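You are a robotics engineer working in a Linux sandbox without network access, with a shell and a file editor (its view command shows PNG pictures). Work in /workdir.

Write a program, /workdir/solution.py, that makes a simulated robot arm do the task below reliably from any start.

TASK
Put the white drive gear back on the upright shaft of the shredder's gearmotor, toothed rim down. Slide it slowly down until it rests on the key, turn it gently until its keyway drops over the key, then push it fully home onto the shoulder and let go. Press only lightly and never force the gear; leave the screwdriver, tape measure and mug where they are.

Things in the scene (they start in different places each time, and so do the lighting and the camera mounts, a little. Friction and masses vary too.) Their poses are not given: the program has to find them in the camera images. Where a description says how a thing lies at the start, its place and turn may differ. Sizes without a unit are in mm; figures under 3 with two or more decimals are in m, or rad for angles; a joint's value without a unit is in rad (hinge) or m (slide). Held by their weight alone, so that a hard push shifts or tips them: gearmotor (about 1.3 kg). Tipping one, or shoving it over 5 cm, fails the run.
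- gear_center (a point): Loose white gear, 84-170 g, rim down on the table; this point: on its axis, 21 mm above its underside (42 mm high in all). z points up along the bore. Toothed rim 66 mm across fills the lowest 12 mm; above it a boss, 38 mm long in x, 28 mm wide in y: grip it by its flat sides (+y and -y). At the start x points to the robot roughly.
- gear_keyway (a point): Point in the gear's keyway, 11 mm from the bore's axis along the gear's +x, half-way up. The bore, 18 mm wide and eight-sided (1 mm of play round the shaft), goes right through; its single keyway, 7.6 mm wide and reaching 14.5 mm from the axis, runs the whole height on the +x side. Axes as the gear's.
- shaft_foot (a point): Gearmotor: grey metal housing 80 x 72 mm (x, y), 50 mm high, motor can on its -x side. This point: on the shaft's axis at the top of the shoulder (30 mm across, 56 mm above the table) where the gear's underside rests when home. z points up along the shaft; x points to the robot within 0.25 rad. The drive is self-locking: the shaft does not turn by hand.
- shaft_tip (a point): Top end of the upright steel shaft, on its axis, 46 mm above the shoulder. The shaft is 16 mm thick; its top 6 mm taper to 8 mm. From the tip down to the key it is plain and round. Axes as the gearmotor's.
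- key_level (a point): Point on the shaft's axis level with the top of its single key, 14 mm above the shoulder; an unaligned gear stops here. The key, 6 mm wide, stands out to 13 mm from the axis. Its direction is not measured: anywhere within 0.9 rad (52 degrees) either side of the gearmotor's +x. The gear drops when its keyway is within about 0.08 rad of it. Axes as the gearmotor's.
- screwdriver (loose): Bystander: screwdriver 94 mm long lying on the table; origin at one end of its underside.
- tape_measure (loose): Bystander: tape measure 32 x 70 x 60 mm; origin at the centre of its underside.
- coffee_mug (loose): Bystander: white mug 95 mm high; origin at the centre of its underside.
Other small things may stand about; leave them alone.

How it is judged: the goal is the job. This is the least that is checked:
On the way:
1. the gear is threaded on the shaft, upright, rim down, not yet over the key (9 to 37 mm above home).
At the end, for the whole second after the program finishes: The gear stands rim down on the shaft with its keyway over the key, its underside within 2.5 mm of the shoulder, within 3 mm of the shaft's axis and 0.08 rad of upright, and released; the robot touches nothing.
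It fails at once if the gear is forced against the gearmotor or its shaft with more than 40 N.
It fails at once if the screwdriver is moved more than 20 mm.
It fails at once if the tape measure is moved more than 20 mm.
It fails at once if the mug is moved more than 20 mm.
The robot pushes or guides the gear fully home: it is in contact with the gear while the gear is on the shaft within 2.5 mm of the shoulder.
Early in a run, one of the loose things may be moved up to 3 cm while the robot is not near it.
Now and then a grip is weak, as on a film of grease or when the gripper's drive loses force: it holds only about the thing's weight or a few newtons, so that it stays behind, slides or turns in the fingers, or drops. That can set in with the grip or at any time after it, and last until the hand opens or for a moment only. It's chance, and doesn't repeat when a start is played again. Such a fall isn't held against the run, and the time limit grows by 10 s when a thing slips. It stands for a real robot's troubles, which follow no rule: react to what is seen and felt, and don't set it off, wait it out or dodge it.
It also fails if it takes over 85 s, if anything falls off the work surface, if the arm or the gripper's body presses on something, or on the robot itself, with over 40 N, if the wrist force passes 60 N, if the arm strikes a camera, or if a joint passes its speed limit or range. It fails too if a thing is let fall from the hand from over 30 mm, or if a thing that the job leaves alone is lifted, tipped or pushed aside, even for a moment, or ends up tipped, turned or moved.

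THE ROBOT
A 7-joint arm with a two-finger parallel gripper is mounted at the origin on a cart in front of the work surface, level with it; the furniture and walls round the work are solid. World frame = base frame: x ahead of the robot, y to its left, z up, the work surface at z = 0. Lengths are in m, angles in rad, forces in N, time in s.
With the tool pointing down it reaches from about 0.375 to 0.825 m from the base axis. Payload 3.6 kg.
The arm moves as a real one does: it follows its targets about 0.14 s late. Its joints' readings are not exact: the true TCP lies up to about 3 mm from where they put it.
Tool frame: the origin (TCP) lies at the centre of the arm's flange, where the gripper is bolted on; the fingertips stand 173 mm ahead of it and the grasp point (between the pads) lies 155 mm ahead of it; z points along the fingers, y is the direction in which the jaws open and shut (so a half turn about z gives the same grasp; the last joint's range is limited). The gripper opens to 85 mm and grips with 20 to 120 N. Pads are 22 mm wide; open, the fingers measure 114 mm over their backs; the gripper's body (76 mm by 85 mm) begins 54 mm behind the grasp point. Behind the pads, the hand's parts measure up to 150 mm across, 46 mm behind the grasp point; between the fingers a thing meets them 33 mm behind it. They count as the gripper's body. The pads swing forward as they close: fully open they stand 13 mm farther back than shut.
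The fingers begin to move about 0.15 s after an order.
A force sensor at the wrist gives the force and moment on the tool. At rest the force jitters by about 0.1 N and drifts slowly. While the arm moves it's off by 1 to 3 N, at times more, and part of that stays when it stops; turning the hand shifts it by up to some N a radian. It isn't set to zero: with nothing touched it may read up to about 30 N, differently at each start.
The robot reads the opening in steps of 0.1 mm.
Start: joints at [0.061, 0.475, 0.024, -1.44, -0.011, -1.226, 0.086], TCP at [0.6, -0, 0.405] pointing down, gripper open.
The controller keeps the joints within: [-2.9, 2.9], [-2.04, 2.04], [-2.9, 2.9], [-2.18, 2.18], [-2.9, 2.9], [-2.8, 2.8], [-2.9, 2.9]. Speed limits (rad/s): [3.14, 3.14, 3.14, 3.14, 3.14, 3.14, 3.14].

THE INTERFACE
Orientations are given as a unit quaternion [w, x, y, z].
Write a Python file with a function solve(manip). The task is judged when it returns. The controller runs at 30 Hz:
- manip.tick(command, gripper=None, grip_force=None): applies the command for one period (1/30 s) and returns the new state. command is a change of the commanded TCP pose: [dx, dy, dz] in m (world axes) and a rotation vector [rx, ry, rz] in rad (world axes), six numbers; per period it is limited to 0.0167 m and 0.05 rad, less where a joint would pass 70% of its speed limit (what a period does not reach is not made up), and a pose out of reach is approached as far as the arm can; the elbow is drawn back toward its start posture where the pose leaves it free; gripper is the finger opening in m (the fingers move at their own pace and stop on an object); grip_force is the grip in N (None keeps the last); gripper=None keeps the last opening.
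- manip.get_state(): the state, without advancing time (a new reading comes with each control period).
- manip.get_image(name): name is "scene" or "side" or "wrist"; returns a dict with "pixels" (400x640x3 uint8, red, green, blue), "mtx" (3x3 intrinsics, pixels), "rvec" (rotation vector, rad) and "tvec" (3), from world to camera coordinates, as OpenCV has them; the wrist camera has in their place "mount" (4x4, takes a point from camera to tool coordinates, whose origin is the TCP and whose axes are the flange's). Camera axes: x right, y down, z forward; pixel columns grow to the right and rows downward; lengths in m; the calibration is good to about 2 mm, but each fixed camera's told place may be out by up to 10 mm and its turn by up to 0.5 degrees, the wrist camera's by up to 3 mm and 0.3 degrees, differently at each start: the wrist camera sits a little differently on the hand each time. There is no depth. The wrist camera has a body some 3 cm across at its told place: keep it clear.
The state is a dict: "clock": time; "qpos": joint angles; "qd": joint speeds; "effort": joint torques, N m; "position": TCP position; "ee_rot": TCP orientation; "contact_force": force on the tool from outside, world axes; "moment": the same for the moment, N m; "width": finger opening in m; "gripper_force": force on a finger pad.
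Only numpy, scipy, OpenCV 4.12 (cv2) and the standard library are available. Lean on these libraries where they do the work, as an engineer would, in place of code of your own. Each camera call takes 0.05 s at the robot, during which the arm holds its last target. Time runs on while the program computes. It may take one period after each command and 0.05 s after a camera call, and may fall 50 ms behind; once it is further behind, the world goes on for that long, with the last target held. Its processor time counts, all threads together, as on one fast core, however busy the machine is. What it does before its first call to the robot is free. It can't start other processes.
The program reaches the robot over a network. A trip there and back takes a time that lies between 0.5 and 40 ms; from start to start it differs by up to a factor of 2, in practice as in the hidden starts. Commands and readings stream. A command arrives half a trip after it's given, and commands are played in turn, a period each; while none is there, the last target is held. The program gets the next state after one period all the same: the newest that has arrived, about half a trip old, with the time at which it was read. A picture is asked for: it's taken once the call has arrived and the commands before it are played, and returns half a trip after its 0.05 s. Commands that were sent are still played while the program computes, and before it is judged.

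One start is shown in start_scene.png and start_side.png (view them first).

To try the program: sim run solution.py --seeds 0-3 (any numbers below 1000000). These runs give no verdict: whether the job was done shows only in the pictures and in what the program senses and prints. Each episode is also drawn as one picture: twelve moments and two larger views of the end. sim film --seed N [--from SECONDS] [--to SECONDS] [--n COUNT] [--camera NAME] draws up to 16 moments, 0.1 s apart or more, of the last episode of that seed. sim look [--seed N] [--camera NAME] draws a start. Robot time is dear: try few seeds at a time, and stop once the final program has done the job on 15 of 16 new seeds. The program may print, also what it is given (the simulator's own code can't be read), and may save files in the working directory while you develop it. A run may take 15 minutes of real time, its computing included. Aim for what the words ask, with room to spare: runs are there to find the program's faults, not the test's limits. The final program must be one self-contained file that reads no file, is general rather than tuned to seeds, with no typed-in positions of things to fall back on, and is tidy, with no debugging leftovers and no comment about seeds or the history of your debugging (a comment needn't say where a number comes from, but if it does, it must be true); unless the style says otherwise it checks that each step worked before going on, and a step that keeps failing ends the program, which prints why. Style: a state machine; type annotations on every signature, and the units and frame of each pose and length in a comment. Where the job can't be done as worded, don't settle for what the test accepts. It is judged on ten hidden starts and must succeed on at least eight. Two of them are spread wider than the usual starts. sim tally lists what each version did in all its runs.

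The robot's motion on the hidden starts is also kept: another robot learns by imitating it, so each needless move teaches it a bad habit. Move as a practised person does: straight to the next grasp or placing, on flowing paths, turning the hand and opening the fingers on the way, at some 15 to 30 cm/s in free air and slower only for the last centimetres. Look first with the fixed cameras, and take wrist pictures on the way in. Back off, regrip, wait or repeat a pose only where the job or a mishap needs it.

```bash
cd /workdir; ls -la; sim --help; nproc; python3 -V
```

View /workdir/start_scene.png

View /workdir/start_side.png

```text
total 664
drwxr-xr-x  3 agent agent   4096 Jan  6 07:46 .
drwxr-xr-x 23 root  root    4096 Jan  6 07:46 ..
drwxr-xr-x  2 agent agent   4096 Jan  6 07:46 pics
-rw-r--r--  1 agent agent 304539 Jan  1  1970 start_scene.png
-rw-r--r--  1 agent agent 357078 Jan  1  1970 start_side.png
usage: sim [-h] {run,look,film,tally} ...

positional arguments:
  {run,look,film,tally}

options:
  -h, --help            show this help message and exit
4
Python 3.13.15
```

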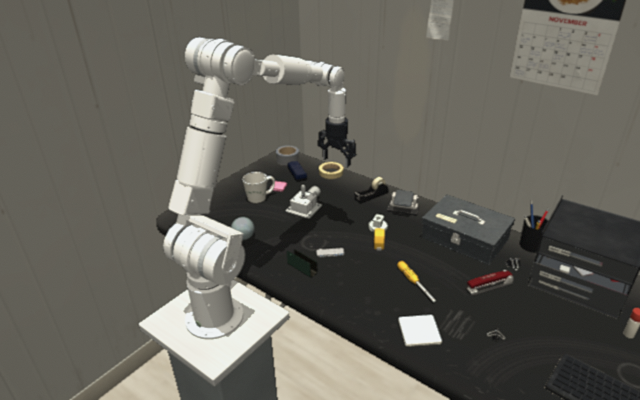

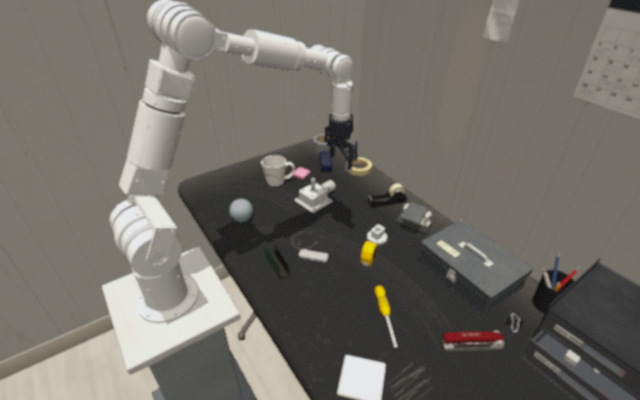

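```bash
cd /workdir; for c in run look film tally; do sim $c --help; done; sim look --seed 0 --camera wrist; sim look --seed 1; ls pics
```

```text
usage: sim run [-h] [--seeds SEEDS] [--film] program

positional arguments:
  program

options:
  -h, --help     show this help message and exit
  --seeds SEEDS
  --film
usage: sim look [-h] [--seed SEED] [--camera CAMERA]

options:
  -h, --help       show this help message and exit
  --seed SEED
  --camera CAMERA
usage: sim film [-h] [--seed SEED] [--from START] [--to STOP] [--n N]
                [--camera CAMERA]

options:
  -h, --help       show this help message and exit
  --seed SEED
  --from START
  --to STOP
  --n N
  --camera CAMERA
usage: sim tally [-h] [program]

positional arguments:
  program

options:
  -h, --help  show this help message and exit
picture: /workdir/pics/look_1.png
picture: /workdir/pics/look_2.png
look_1.png
look_2.png
```

View /workdir/pics/look_1.png

View /workdir/pics/look_2.png

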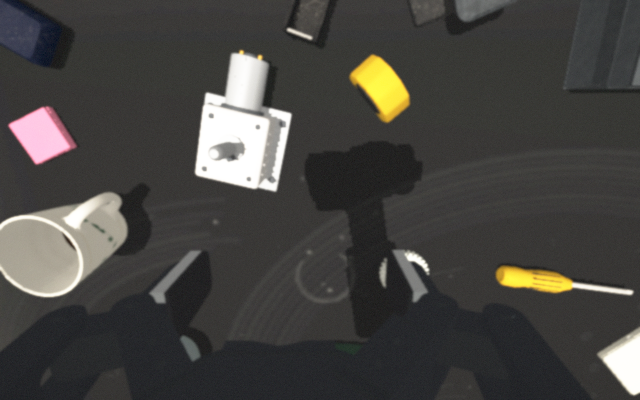

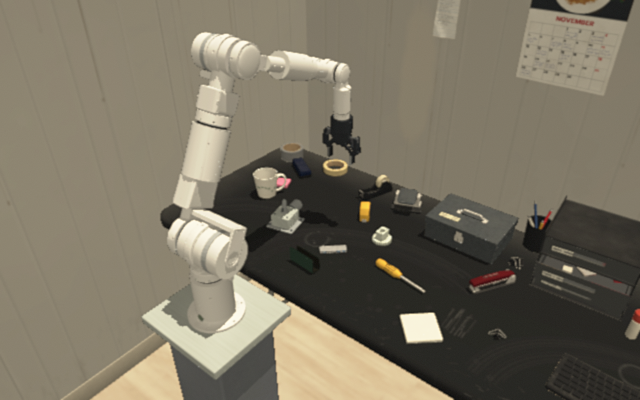

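```bash
cd /workdir; mkdir -p data; cat > probe.py <<'E'
import numpy as np, pickle, time, os
def solve(manip):
    s=manip.get_state()
    d={n:manip.get_image(n) for n in ("scene","side","wrist")}
    d['state']=s
    print(s)
    for n in ("scene","side","wrist"):
        print(n,{k:np.round(v,4).tolist() for k,v in d[n].items() if k!='pixels'})
    pickle.dump(d,open(f'/workdir/data/start_{time.time_ns()}.pkl','wb'))
E
sim run probe.py --seeds 0-7; ls data
```

```text
seed 0: ran (1.47 s)
  peaks (forces smoothed over 0.04 s; joint_speed as a share of its limit): {'wrist_N': 0.01, 'joint_speed': 0.0}
  printed:
    {'clock': 0.0, 'qpos': array([ 0.0592036 ,  0.47554876,  0.02643901, -1.44041795, -0.00814972,
           -1.22427475,  0.08479347]), 'qd': array([-1.02982085e-03, -8.80526647e-04, -8.29143667e-04,  8.66711049e-04,
            6.23100258e-04,  1.32134260e-03,  4.06180460e-05]), 'effort': array([-2.14691396e-01, -4.82941329e+01, -2.42775289e+00,  1.89840601e+01,
           -1.23334147e+00,  6.33540638e-02,  2.16547927e-02]), 'position': array([0.60031209, 0.00088101, 0.40428168]), 'ee_rot': array([-2.27326579e-03,  9.99997110e-01,  5.39147073e-04,  5.67336906e-04]), 'contact_force': array([  6.08706841,  11.7998448 , -19.77115032]), 'moment': array([ 0.21419871, -0.15323482, -0.02666128]), 'gripper_force': 0.0, 'width': 0.085455}
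    scene {'mtx': [[505.6226, 0.0, 325.7696], [0.0, 505.6226, 201.6325], [0.0, 0.0, 1.0]], 'rvec': [1.9638, -0.9857, 0.4901], 'tvec': [-0.3124, 0.312, 1.5021]}
    side {'mtx': [[397.4744, 0.0, 325.1121], [0.0, 397.4744, 201.3002], [0.0, 0.0, 1.0]], 'rvec': [2.1319, -0.7044, 0.3169], 'tvec': [-0.4201, 0.2693, 1.1156]}
    wrist {'mtx': [[293.4748, 0.0, 324.0929], [0.0, 293.4748, 198.6197], [0.0, 0.0, 1.0]], 'mount': [[0.0005, -0.9615, -0.2747, 0.0687], [1.0, 0.0006, -0.0003, 0.0125], [0.0005, -0.2747, 0.9615, 0.0315], [0.0, 0.0, 0.0, 1.0]]}
seed 1: ran (1.49 s)
  peaks (forces smoothed over 0.04 s; joint_speed as a share of its limit): {'wrist_N': 0.01, 'joint_speed': 0.0}
  printed:
    {'clock': 0.0, 'qpos': array([ 0.05920786,  0.47555267,  0.02643306, -1.4404222 , -0.00814851,
           -1.22426347,  0.08478504]), 'qd': array([-0.00086791, -0.00046932,  0.00128333,  0.00182458,  0.00076209,
            0.00048089,  0.00035784]), 'effort': array([-2.11541223e-01, -4.82706926e+01, -2.41648429e+00,  1.90119631e+01,
           -1.21246117e+00,  7.23567722e-02,  2.12877810e-02]), 'position': array([0.6003127 , 0.00088106, 0.40427799]), 'ee_rot': array([-2.27265847e-03,  9.99997108e-01,  5.42650009e-04,  5.68932129e-04]), 'contact_force': array([  1.78495773, -11.17748174,  -5.09632517]), 'moment': array([-0.03032008,  0.06742431, -0.16841674]), 'gripper_force': 0.0, 'width': 0.085455}
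    scene {'mtx': [[505.6226, 0.0, 325.7696], [0.0, 505.6226, 201.6325], [0.0, 0.0, 1.0]], 'rvec': [1.976, -0.9559, 0.5113], 'tvec': [-0.3205, 0.3243, 1.4772]}
    side {'mtx': [[397.4744, 0.0, 325.1121], [0.0, 397.4744, 201.3002], [0.0, 0.0, 1.0]], 'rvec': [2.1718, -0.6954, 0.3159], 'tvec': [-0.4355, 0.2505, 1.1287]}
    wrist {'mtx': [[293.4748, 0.0, 324.0929], [0.0, 293.4748, 198.6197], [0.0, 0.0, 1.0]], 'mount': [[0.0005, -0.9615, -0.2747, 0.0687], [1.0, 0.0006, -0.0003, 0.0125], [0.0005, -0.2747, 0.9615, 0.0315], [0.0, 0.0, 0.0, 1.0]]}
seed 2: ran (1.5 s)
  peaks (forces smoothed over 0.04 s; joint_speed as a share of its limit): {'wrist_N': 0.01, 'joint_speed': 0.0}
  printed:
    {'clock': 0.0, 'qpos': array([ 0.0592136 ,  0.47555282,  0.0264358 , -1.44041835, -0.00815315,
           -1.22426005,  0.08478788]), 'qd': array([ 7.67637946e-04, -2.75503169e-05,  7.51399208e-04,  5.94997015e-05,
            6.25402730e-04, -8.40776739e-05,  1.55708885e-05]), 'effort': array([-2.15114268e-01, -4.82922081e+01, -2.45151764e+00,  1.89838044e+01,
           -1.22691976e+00,  6.49449220e-02, -3.69957233e-03]), 'position': array([0.60031459, 0.00088528, 0.40427944]), 'ee_rot': array([-2.27141294e-03,  9.99997107e-01,  5.46079955e-04,  5.72617107e-04]), 'contact_force': array([ -0.45421587,  -4.31822908, -16.9479976 ]), 'moment': array([ 0.29404394, -0.02829663, -0.00146171]), 'gripper_force': 0.0, 'width': 0.085455}
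    scene {'mtx': [[505.6226, 0.0, 325.7696], [0.0, 505.6226, 201.6325], [0.0, 0.0, 1.0]], 'rvec': [1.9837, -0.9527, 0.5123], 'tvec': [-0.32, 0.3039, 1.5062]}
    side {'mtx': [[397.4744, 0.0, 325.1121], [0.0, 397.4744, 201.3002], [0.0, 0.0, 1.0]], 'rvec': [2.1296, -0.6753, 0.3176], 'tvec': [-0.4306, 0.2985, 1.1171]}
    wrist {'mtx': [[293.4748, 0.0, 324.0929], [0.0, 293.4748, 198.6197], [0.0, 0.0, 1.0]], 'mount': [[0.0005, -0.9615, -0.2747, 0.0687], [1.0, 0.0006, -0.0003, 0.0125], [0.0005, -0.2747, 0.9615, 0.0315], [0.0, 0.0, 0.0, 1.0]]}
seed 3: ran (1.47 s)
  peaks (forces smoothed over 0.04 s; joint_speed as a share of its limit): {'wrist_N': 0.01, 'joint_speed': 0.0}
  printed:
    {'clock': 0.0, 'qpos': array([ 0.05920947,  0.47555205,  0.02643155, -1.44041883, -0.00814278,
           -1.22426572,  0.08478923]), 'qd': array([ 1.89674953e-04,  1.90976291e-04, -1.30654698e-04,  3.17299581e-04,
            8.89677652e-05, -1.03327340e-03, -1.28821471e-04]), 'effort': array([-1.91316277e-01, -4.82821983e+01, -2.43927973e+00,  1.89623975e+01,
           -1.22752916e+00,  7.85502467e-02,  2.61798670e-02]), 'position': array([0.60031293, 0.00088211, 0.40427939]), 'ee_rot': array([-2.27506330e-03,  9.99997104e-01,  5.39699569e-04,  5.69582276e-04]), 'contact_force': array([ 5.54780717, -0.05866992,  0.44707061]), 'moment': array([-0.00292251, -0.07642644,  0.00603926]), 'gripper_force': 0.0, 'width': 0.085455}
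    scene {'mtx': [[505.6226, 0.0, 325.7696], [0.0, 505.6226, 201.6325], [0.0, 0.0, 1.0]], 'rvec': [2.0024, -0.9154, 0.524], 'tvec': [-0.3167, 0.3076, 1.4971]}
    side {'mtx': [[397.4744, 0.0, 325.1121], [0.0, 397.4744, 201.3002], [0.0, 0.0, 1.0]], 'rvec': [2.1622, -0.6452, 0.3523], 'tvec': [-0.4395, 0.2499, 1.1251]}
    wrist {'mtx': [[293.4748, 0.0, 324.0929], [0.0, 293.4748, 198.6197], [0.0, 0.0, 1.0]], 'mount': [[0.0005, -0.9615, -0.2747, 0.0687], [1.0, 0.0006, -0.0003, 0.0125], [0.0005, -0.2747, 0.9615, 0.0315], [0.0, 0.0, 0.0, 1.0]]}
seed 4: ran (1.47 s)
  peaks (forces smoothed over 0.04 s; joint_speed as a share of its limit): {'wrist_N': 0.01, 'joint_speed': 0.0}
  printed:
    {'clock': 0.0, 'qpos': array([ 0.05920887,  0.47555285,  0.0264346 , -1.44041542, -0.00814762,
           -1.22426601,  0.08477998]), 'qd': array([-0.00024272, -0.00091365, -0.00042047,  0.00112785,  0.00051363,
           -0.00058137, -0.00013169]), 'effort': array([-2.06702317e-01, -4.83111785e+01, -2.44784557e+00,  1.89881031e+01,
           -1.23819244e+00,  9.58035690e-02, -9.37797636e-03]), 'position': array([0.60031431, 0.00088259, 0.40428029]), 'ee_rot': array([-2.27359130e-03,  9.99997103e-01,  5.46187119e-04,  5.70903582e-04]), 'contact_force': array([-13.76600439,  -1.11828219,  -4.18302352]), 'moment': array([-0.00114289,  0.37657815, -0.07372655]), 'gripper_force': 0.0, 'width': 0.085455}
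    scene {'mtx': [[505.6226, 0.0, 325.7696], [0.0, 505.6226, 201.6325], [0.0, 0.0, 1.0]], 'rvec': [2.0003, -0.9621, 0.5096], 'tvec': [-0.3193, 0.3072, 1.4991]}
    side {'mtx': [[397.4744, 0.0, 325.1121], [0.0, 397.4744, 201.3002], [0.0, 0.0, 1.0]], 'rvec': [2.1551, -0.6725, 0.3462], 'tvec': [-0.4443, 0.2673, 1.1225]}
    wrist {'mtx': [[293.4748, 0.0, 324.0929], [0.0, 293.4748, 198.6197], [0.0, 0.0, 1.0]], 'mount': [[0.0005, -0.9615, -0.2747, 0.0687], [1.0, 0.0006, -0.0003, 0.0125], [0.0005, -0.2747, 0.9615, 0.0315], [0.0, 0.0, 0.0, 1.0]]}
seed 5: ran (1.5 s)
  peaks (forces smoothed over 0.04 s; joint_speed as a share of its limit): {'wrist_N': 0.01, 'joint_speed': 0.0}
  printed:
    {'clock': 0.0, 'qpos': array([ 0.05920979,  0.47554833,  0.02643349, -1.44042534, -0.00814681,
           -1.22427137,  0.08477869]), 'qd': array([-0.00046567, -0.00140345,  0.00042455,  0.00084945,  0.00057702,
           -0.00175605, -0.00077365]), 'effort': array([-1.96925437e-01, -4.83168717e+01, -2.42636218e+00,  1.89516081e+01,
           -1.24242229e+00,  5.91235673e-02,  3.12204152e-02]), 'position': array([0.60031001, 0.00088245, 0.40427931]), 'ee_rot': array([-2.27321551e-03,  9.99997107e-01,  5.46722882e-04,  5.65532167e-04]), 'contact_force': array([  2.74199614, -13.89418793,  -2.70162273]), 'moment': array([-0.94327352, -0.22905697,  0.229604  ]), 'gripper_force': 0.0, 'width': 0.085455}
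    scene {'mtx': [[505.6226, 0.0, 325.7696], [0.0, 505.6226, 201.6325], [0.0, 0.0, 1.0]], 'rvec': [1.9634, -0.9677, 0.5135], 'tvec': [-0.3115, 0.3374, 1.474]}
    side {'mtx': [[397.4744, 0.0, 325.1121], [0.0, 397.4744, 201.3002], [0.0, 0.0, 1.0]], 'rvec': [2.1441, -0.6534, 0.299], 'tvec': [-0.4176, 0.2733, 1.1282]}
    wrist {'mtx': [[293.4748, 0.0, 324.0929], [0.0, 293.4748, 198.6197], [0.0, 0.0, 1.0]], 'mount': [[0.0005, -0.9615, -0.2747, 0.0687], [1.0, 0.0006, -0.0003, 0.0125], [0.0005, -0.2747, 0.9615, 0.0315], [0.0, 0.0, 0.0, 1.0]]}
seed 6: ran (1.48 s)
  peaks (forces smoothed over 0.04 s; joint_speed as a share of its limit): {'wrist_N': 0.01, 'joint_speed': 0.0}
  printed:
    {'clock': 0.0, 'qpos': array([ 0.05920322,  0.47554763,  0.02643334, -1.44042066, -0.00815457,
           -1.22426079,  0.08478606]), 'qd': array([ 1.50410377e-04, -1.00033425e-03, -2.65481855e-04,  1.20974502e-03,
            3.14326739e-04, -6.49015648e-04, -2.68351974e-05]), 'effort': array([-1.86823825e-01, -4.82719073e+01, -2.42675254e+00,  1.89882651e+01,
           -1.25277995e+00,  7.69600954e-02,  4.92223705e-03]), 'position': array([0.60031292, 0.00087761, 0.40428188]), 'ee_rot': array([-2.27020713e-03,  9.99997112e-01,  5.40961035e-04,  5.73793342e-04]), 'contact_force': array([-6.20099844, 15.67074948,  1.75274799]), 'moment': array([ 0.41880233,  0.22374354, -0.5183102 ]), 'gripper_force': 0.0, 'width': 0.085455}
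    scene {'mtx': [[505.6226, 0.0, 325.7696], [0.0, 505.6226, 201.6325], [0.0, 0.0, 1.0]], 'rvec': [1.9734, -0.973, 0.5013], 'tvec': [-0.3077, 0.345, 1.4868]}
    side {'mtx': [[397.4744, 0.0, 325.1121], [0.0, 397.4744, 201.3002], [0.0, 0.0, 1.0]], 'rvec': [2.1504, -0.6575, 0.333], 'tvec': [-0.4267, 0.2714, 1.1354]}
    wrist {'mtx': [[293.4748, 0.0, 324.0929], [0.0, 293.4748, 198.6197], [0.0, 0.0, 1.0]], 'mount': [[0.0005, -0.9615, -0.2747, 0.0687], [1.0, 0.0006, -0.0003, 0.0125], [0.0005, -0.2747, 0.9615, 0.0315], [0.0, 0.0, 0.0, 1.0]]}
seed 7: ran (1.48 s)
  peaks (forces smoothed over 0.04 s; joint_speed as a share of its limit): {'wrist_N': 0.01, 'joint_speed': 0.0}
  printed:
    {'clock': 0.0, 'qpos': array([ 0.05920478,  0.47555299,  0.02643243, -1.44042697, -0.00814759,
           -1.22426999,  0.08478584]), 'qd': array([ 1.27539561e-04, -3.24770808e-04,  9.96491894e-04,  2.32145409e-04,
            4.96984926e-04,  7.36039878e-05, -5.46327270e-04]), 'effort': array([-1.66594274e-01, -4.83084618e+01, -2.46573733e+00,  1.90099566e+01,
           -1.23991590e+00,  3.81533776e-02,  2.33776035e-02]), 'position': array([0.60031044, 0.00087887, 0.40427599]), 'ee_rot': array([-2.27246423e-03,  9.99997113e-01,  5.40303290e-04,  5.63119422e-04]), 'contact_force': array([  3.28714617, -11.01177865,   1.23130388]), 'moment': array([-0.24433359, -0.08583607, -0.13578754]), 'gripper_force': 0.0, 'width': 0.085455}
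    scene {'mtx': [[505.6226, 0.0, 325.7696], [0.0, 505.6226, 201.6325], [0.0, 0.0, 1.0]], 'rvec': [1.9514, -0.9805, 0.5183], 'tvec': [-0.3221, 0.328, 1.493]}
    side {'mtx': [[397.4744, 0.0, 325.1121], [0.0, 397.4744, 201.3002], [0.0, 0.0, 1.0]], 'rvec': [2.1398, -0.6313, 0.3402], 'tvec': [-0.4323, 0.2524, 1.125]}
    wrist {'mtx': [[293.4748, 0.0, 324.0929], [0.0, 293.4748, 198.6197], [0.0, 0.0, 1.0]], 'mount': [[0.0005, -0.9615, -0.2747, 0.0687], [1.0, 0.0006, -0.0003, 0.0125], [0.0005, -0.2747, 0.9615, 0.0315], [0.0, 0.0, 0.0, 1.0]]}
8 run
start_1799221688582326266.pkl
start_1799221688595692646.pkl
start_1799221689067307333.pkl
start_1799221689116234148.pkl
start_1799221695002988519.pkl
start_1799221695034271591.pkl
start_1799221695138332726.pkl
start_1799221695549840300.pkl
```

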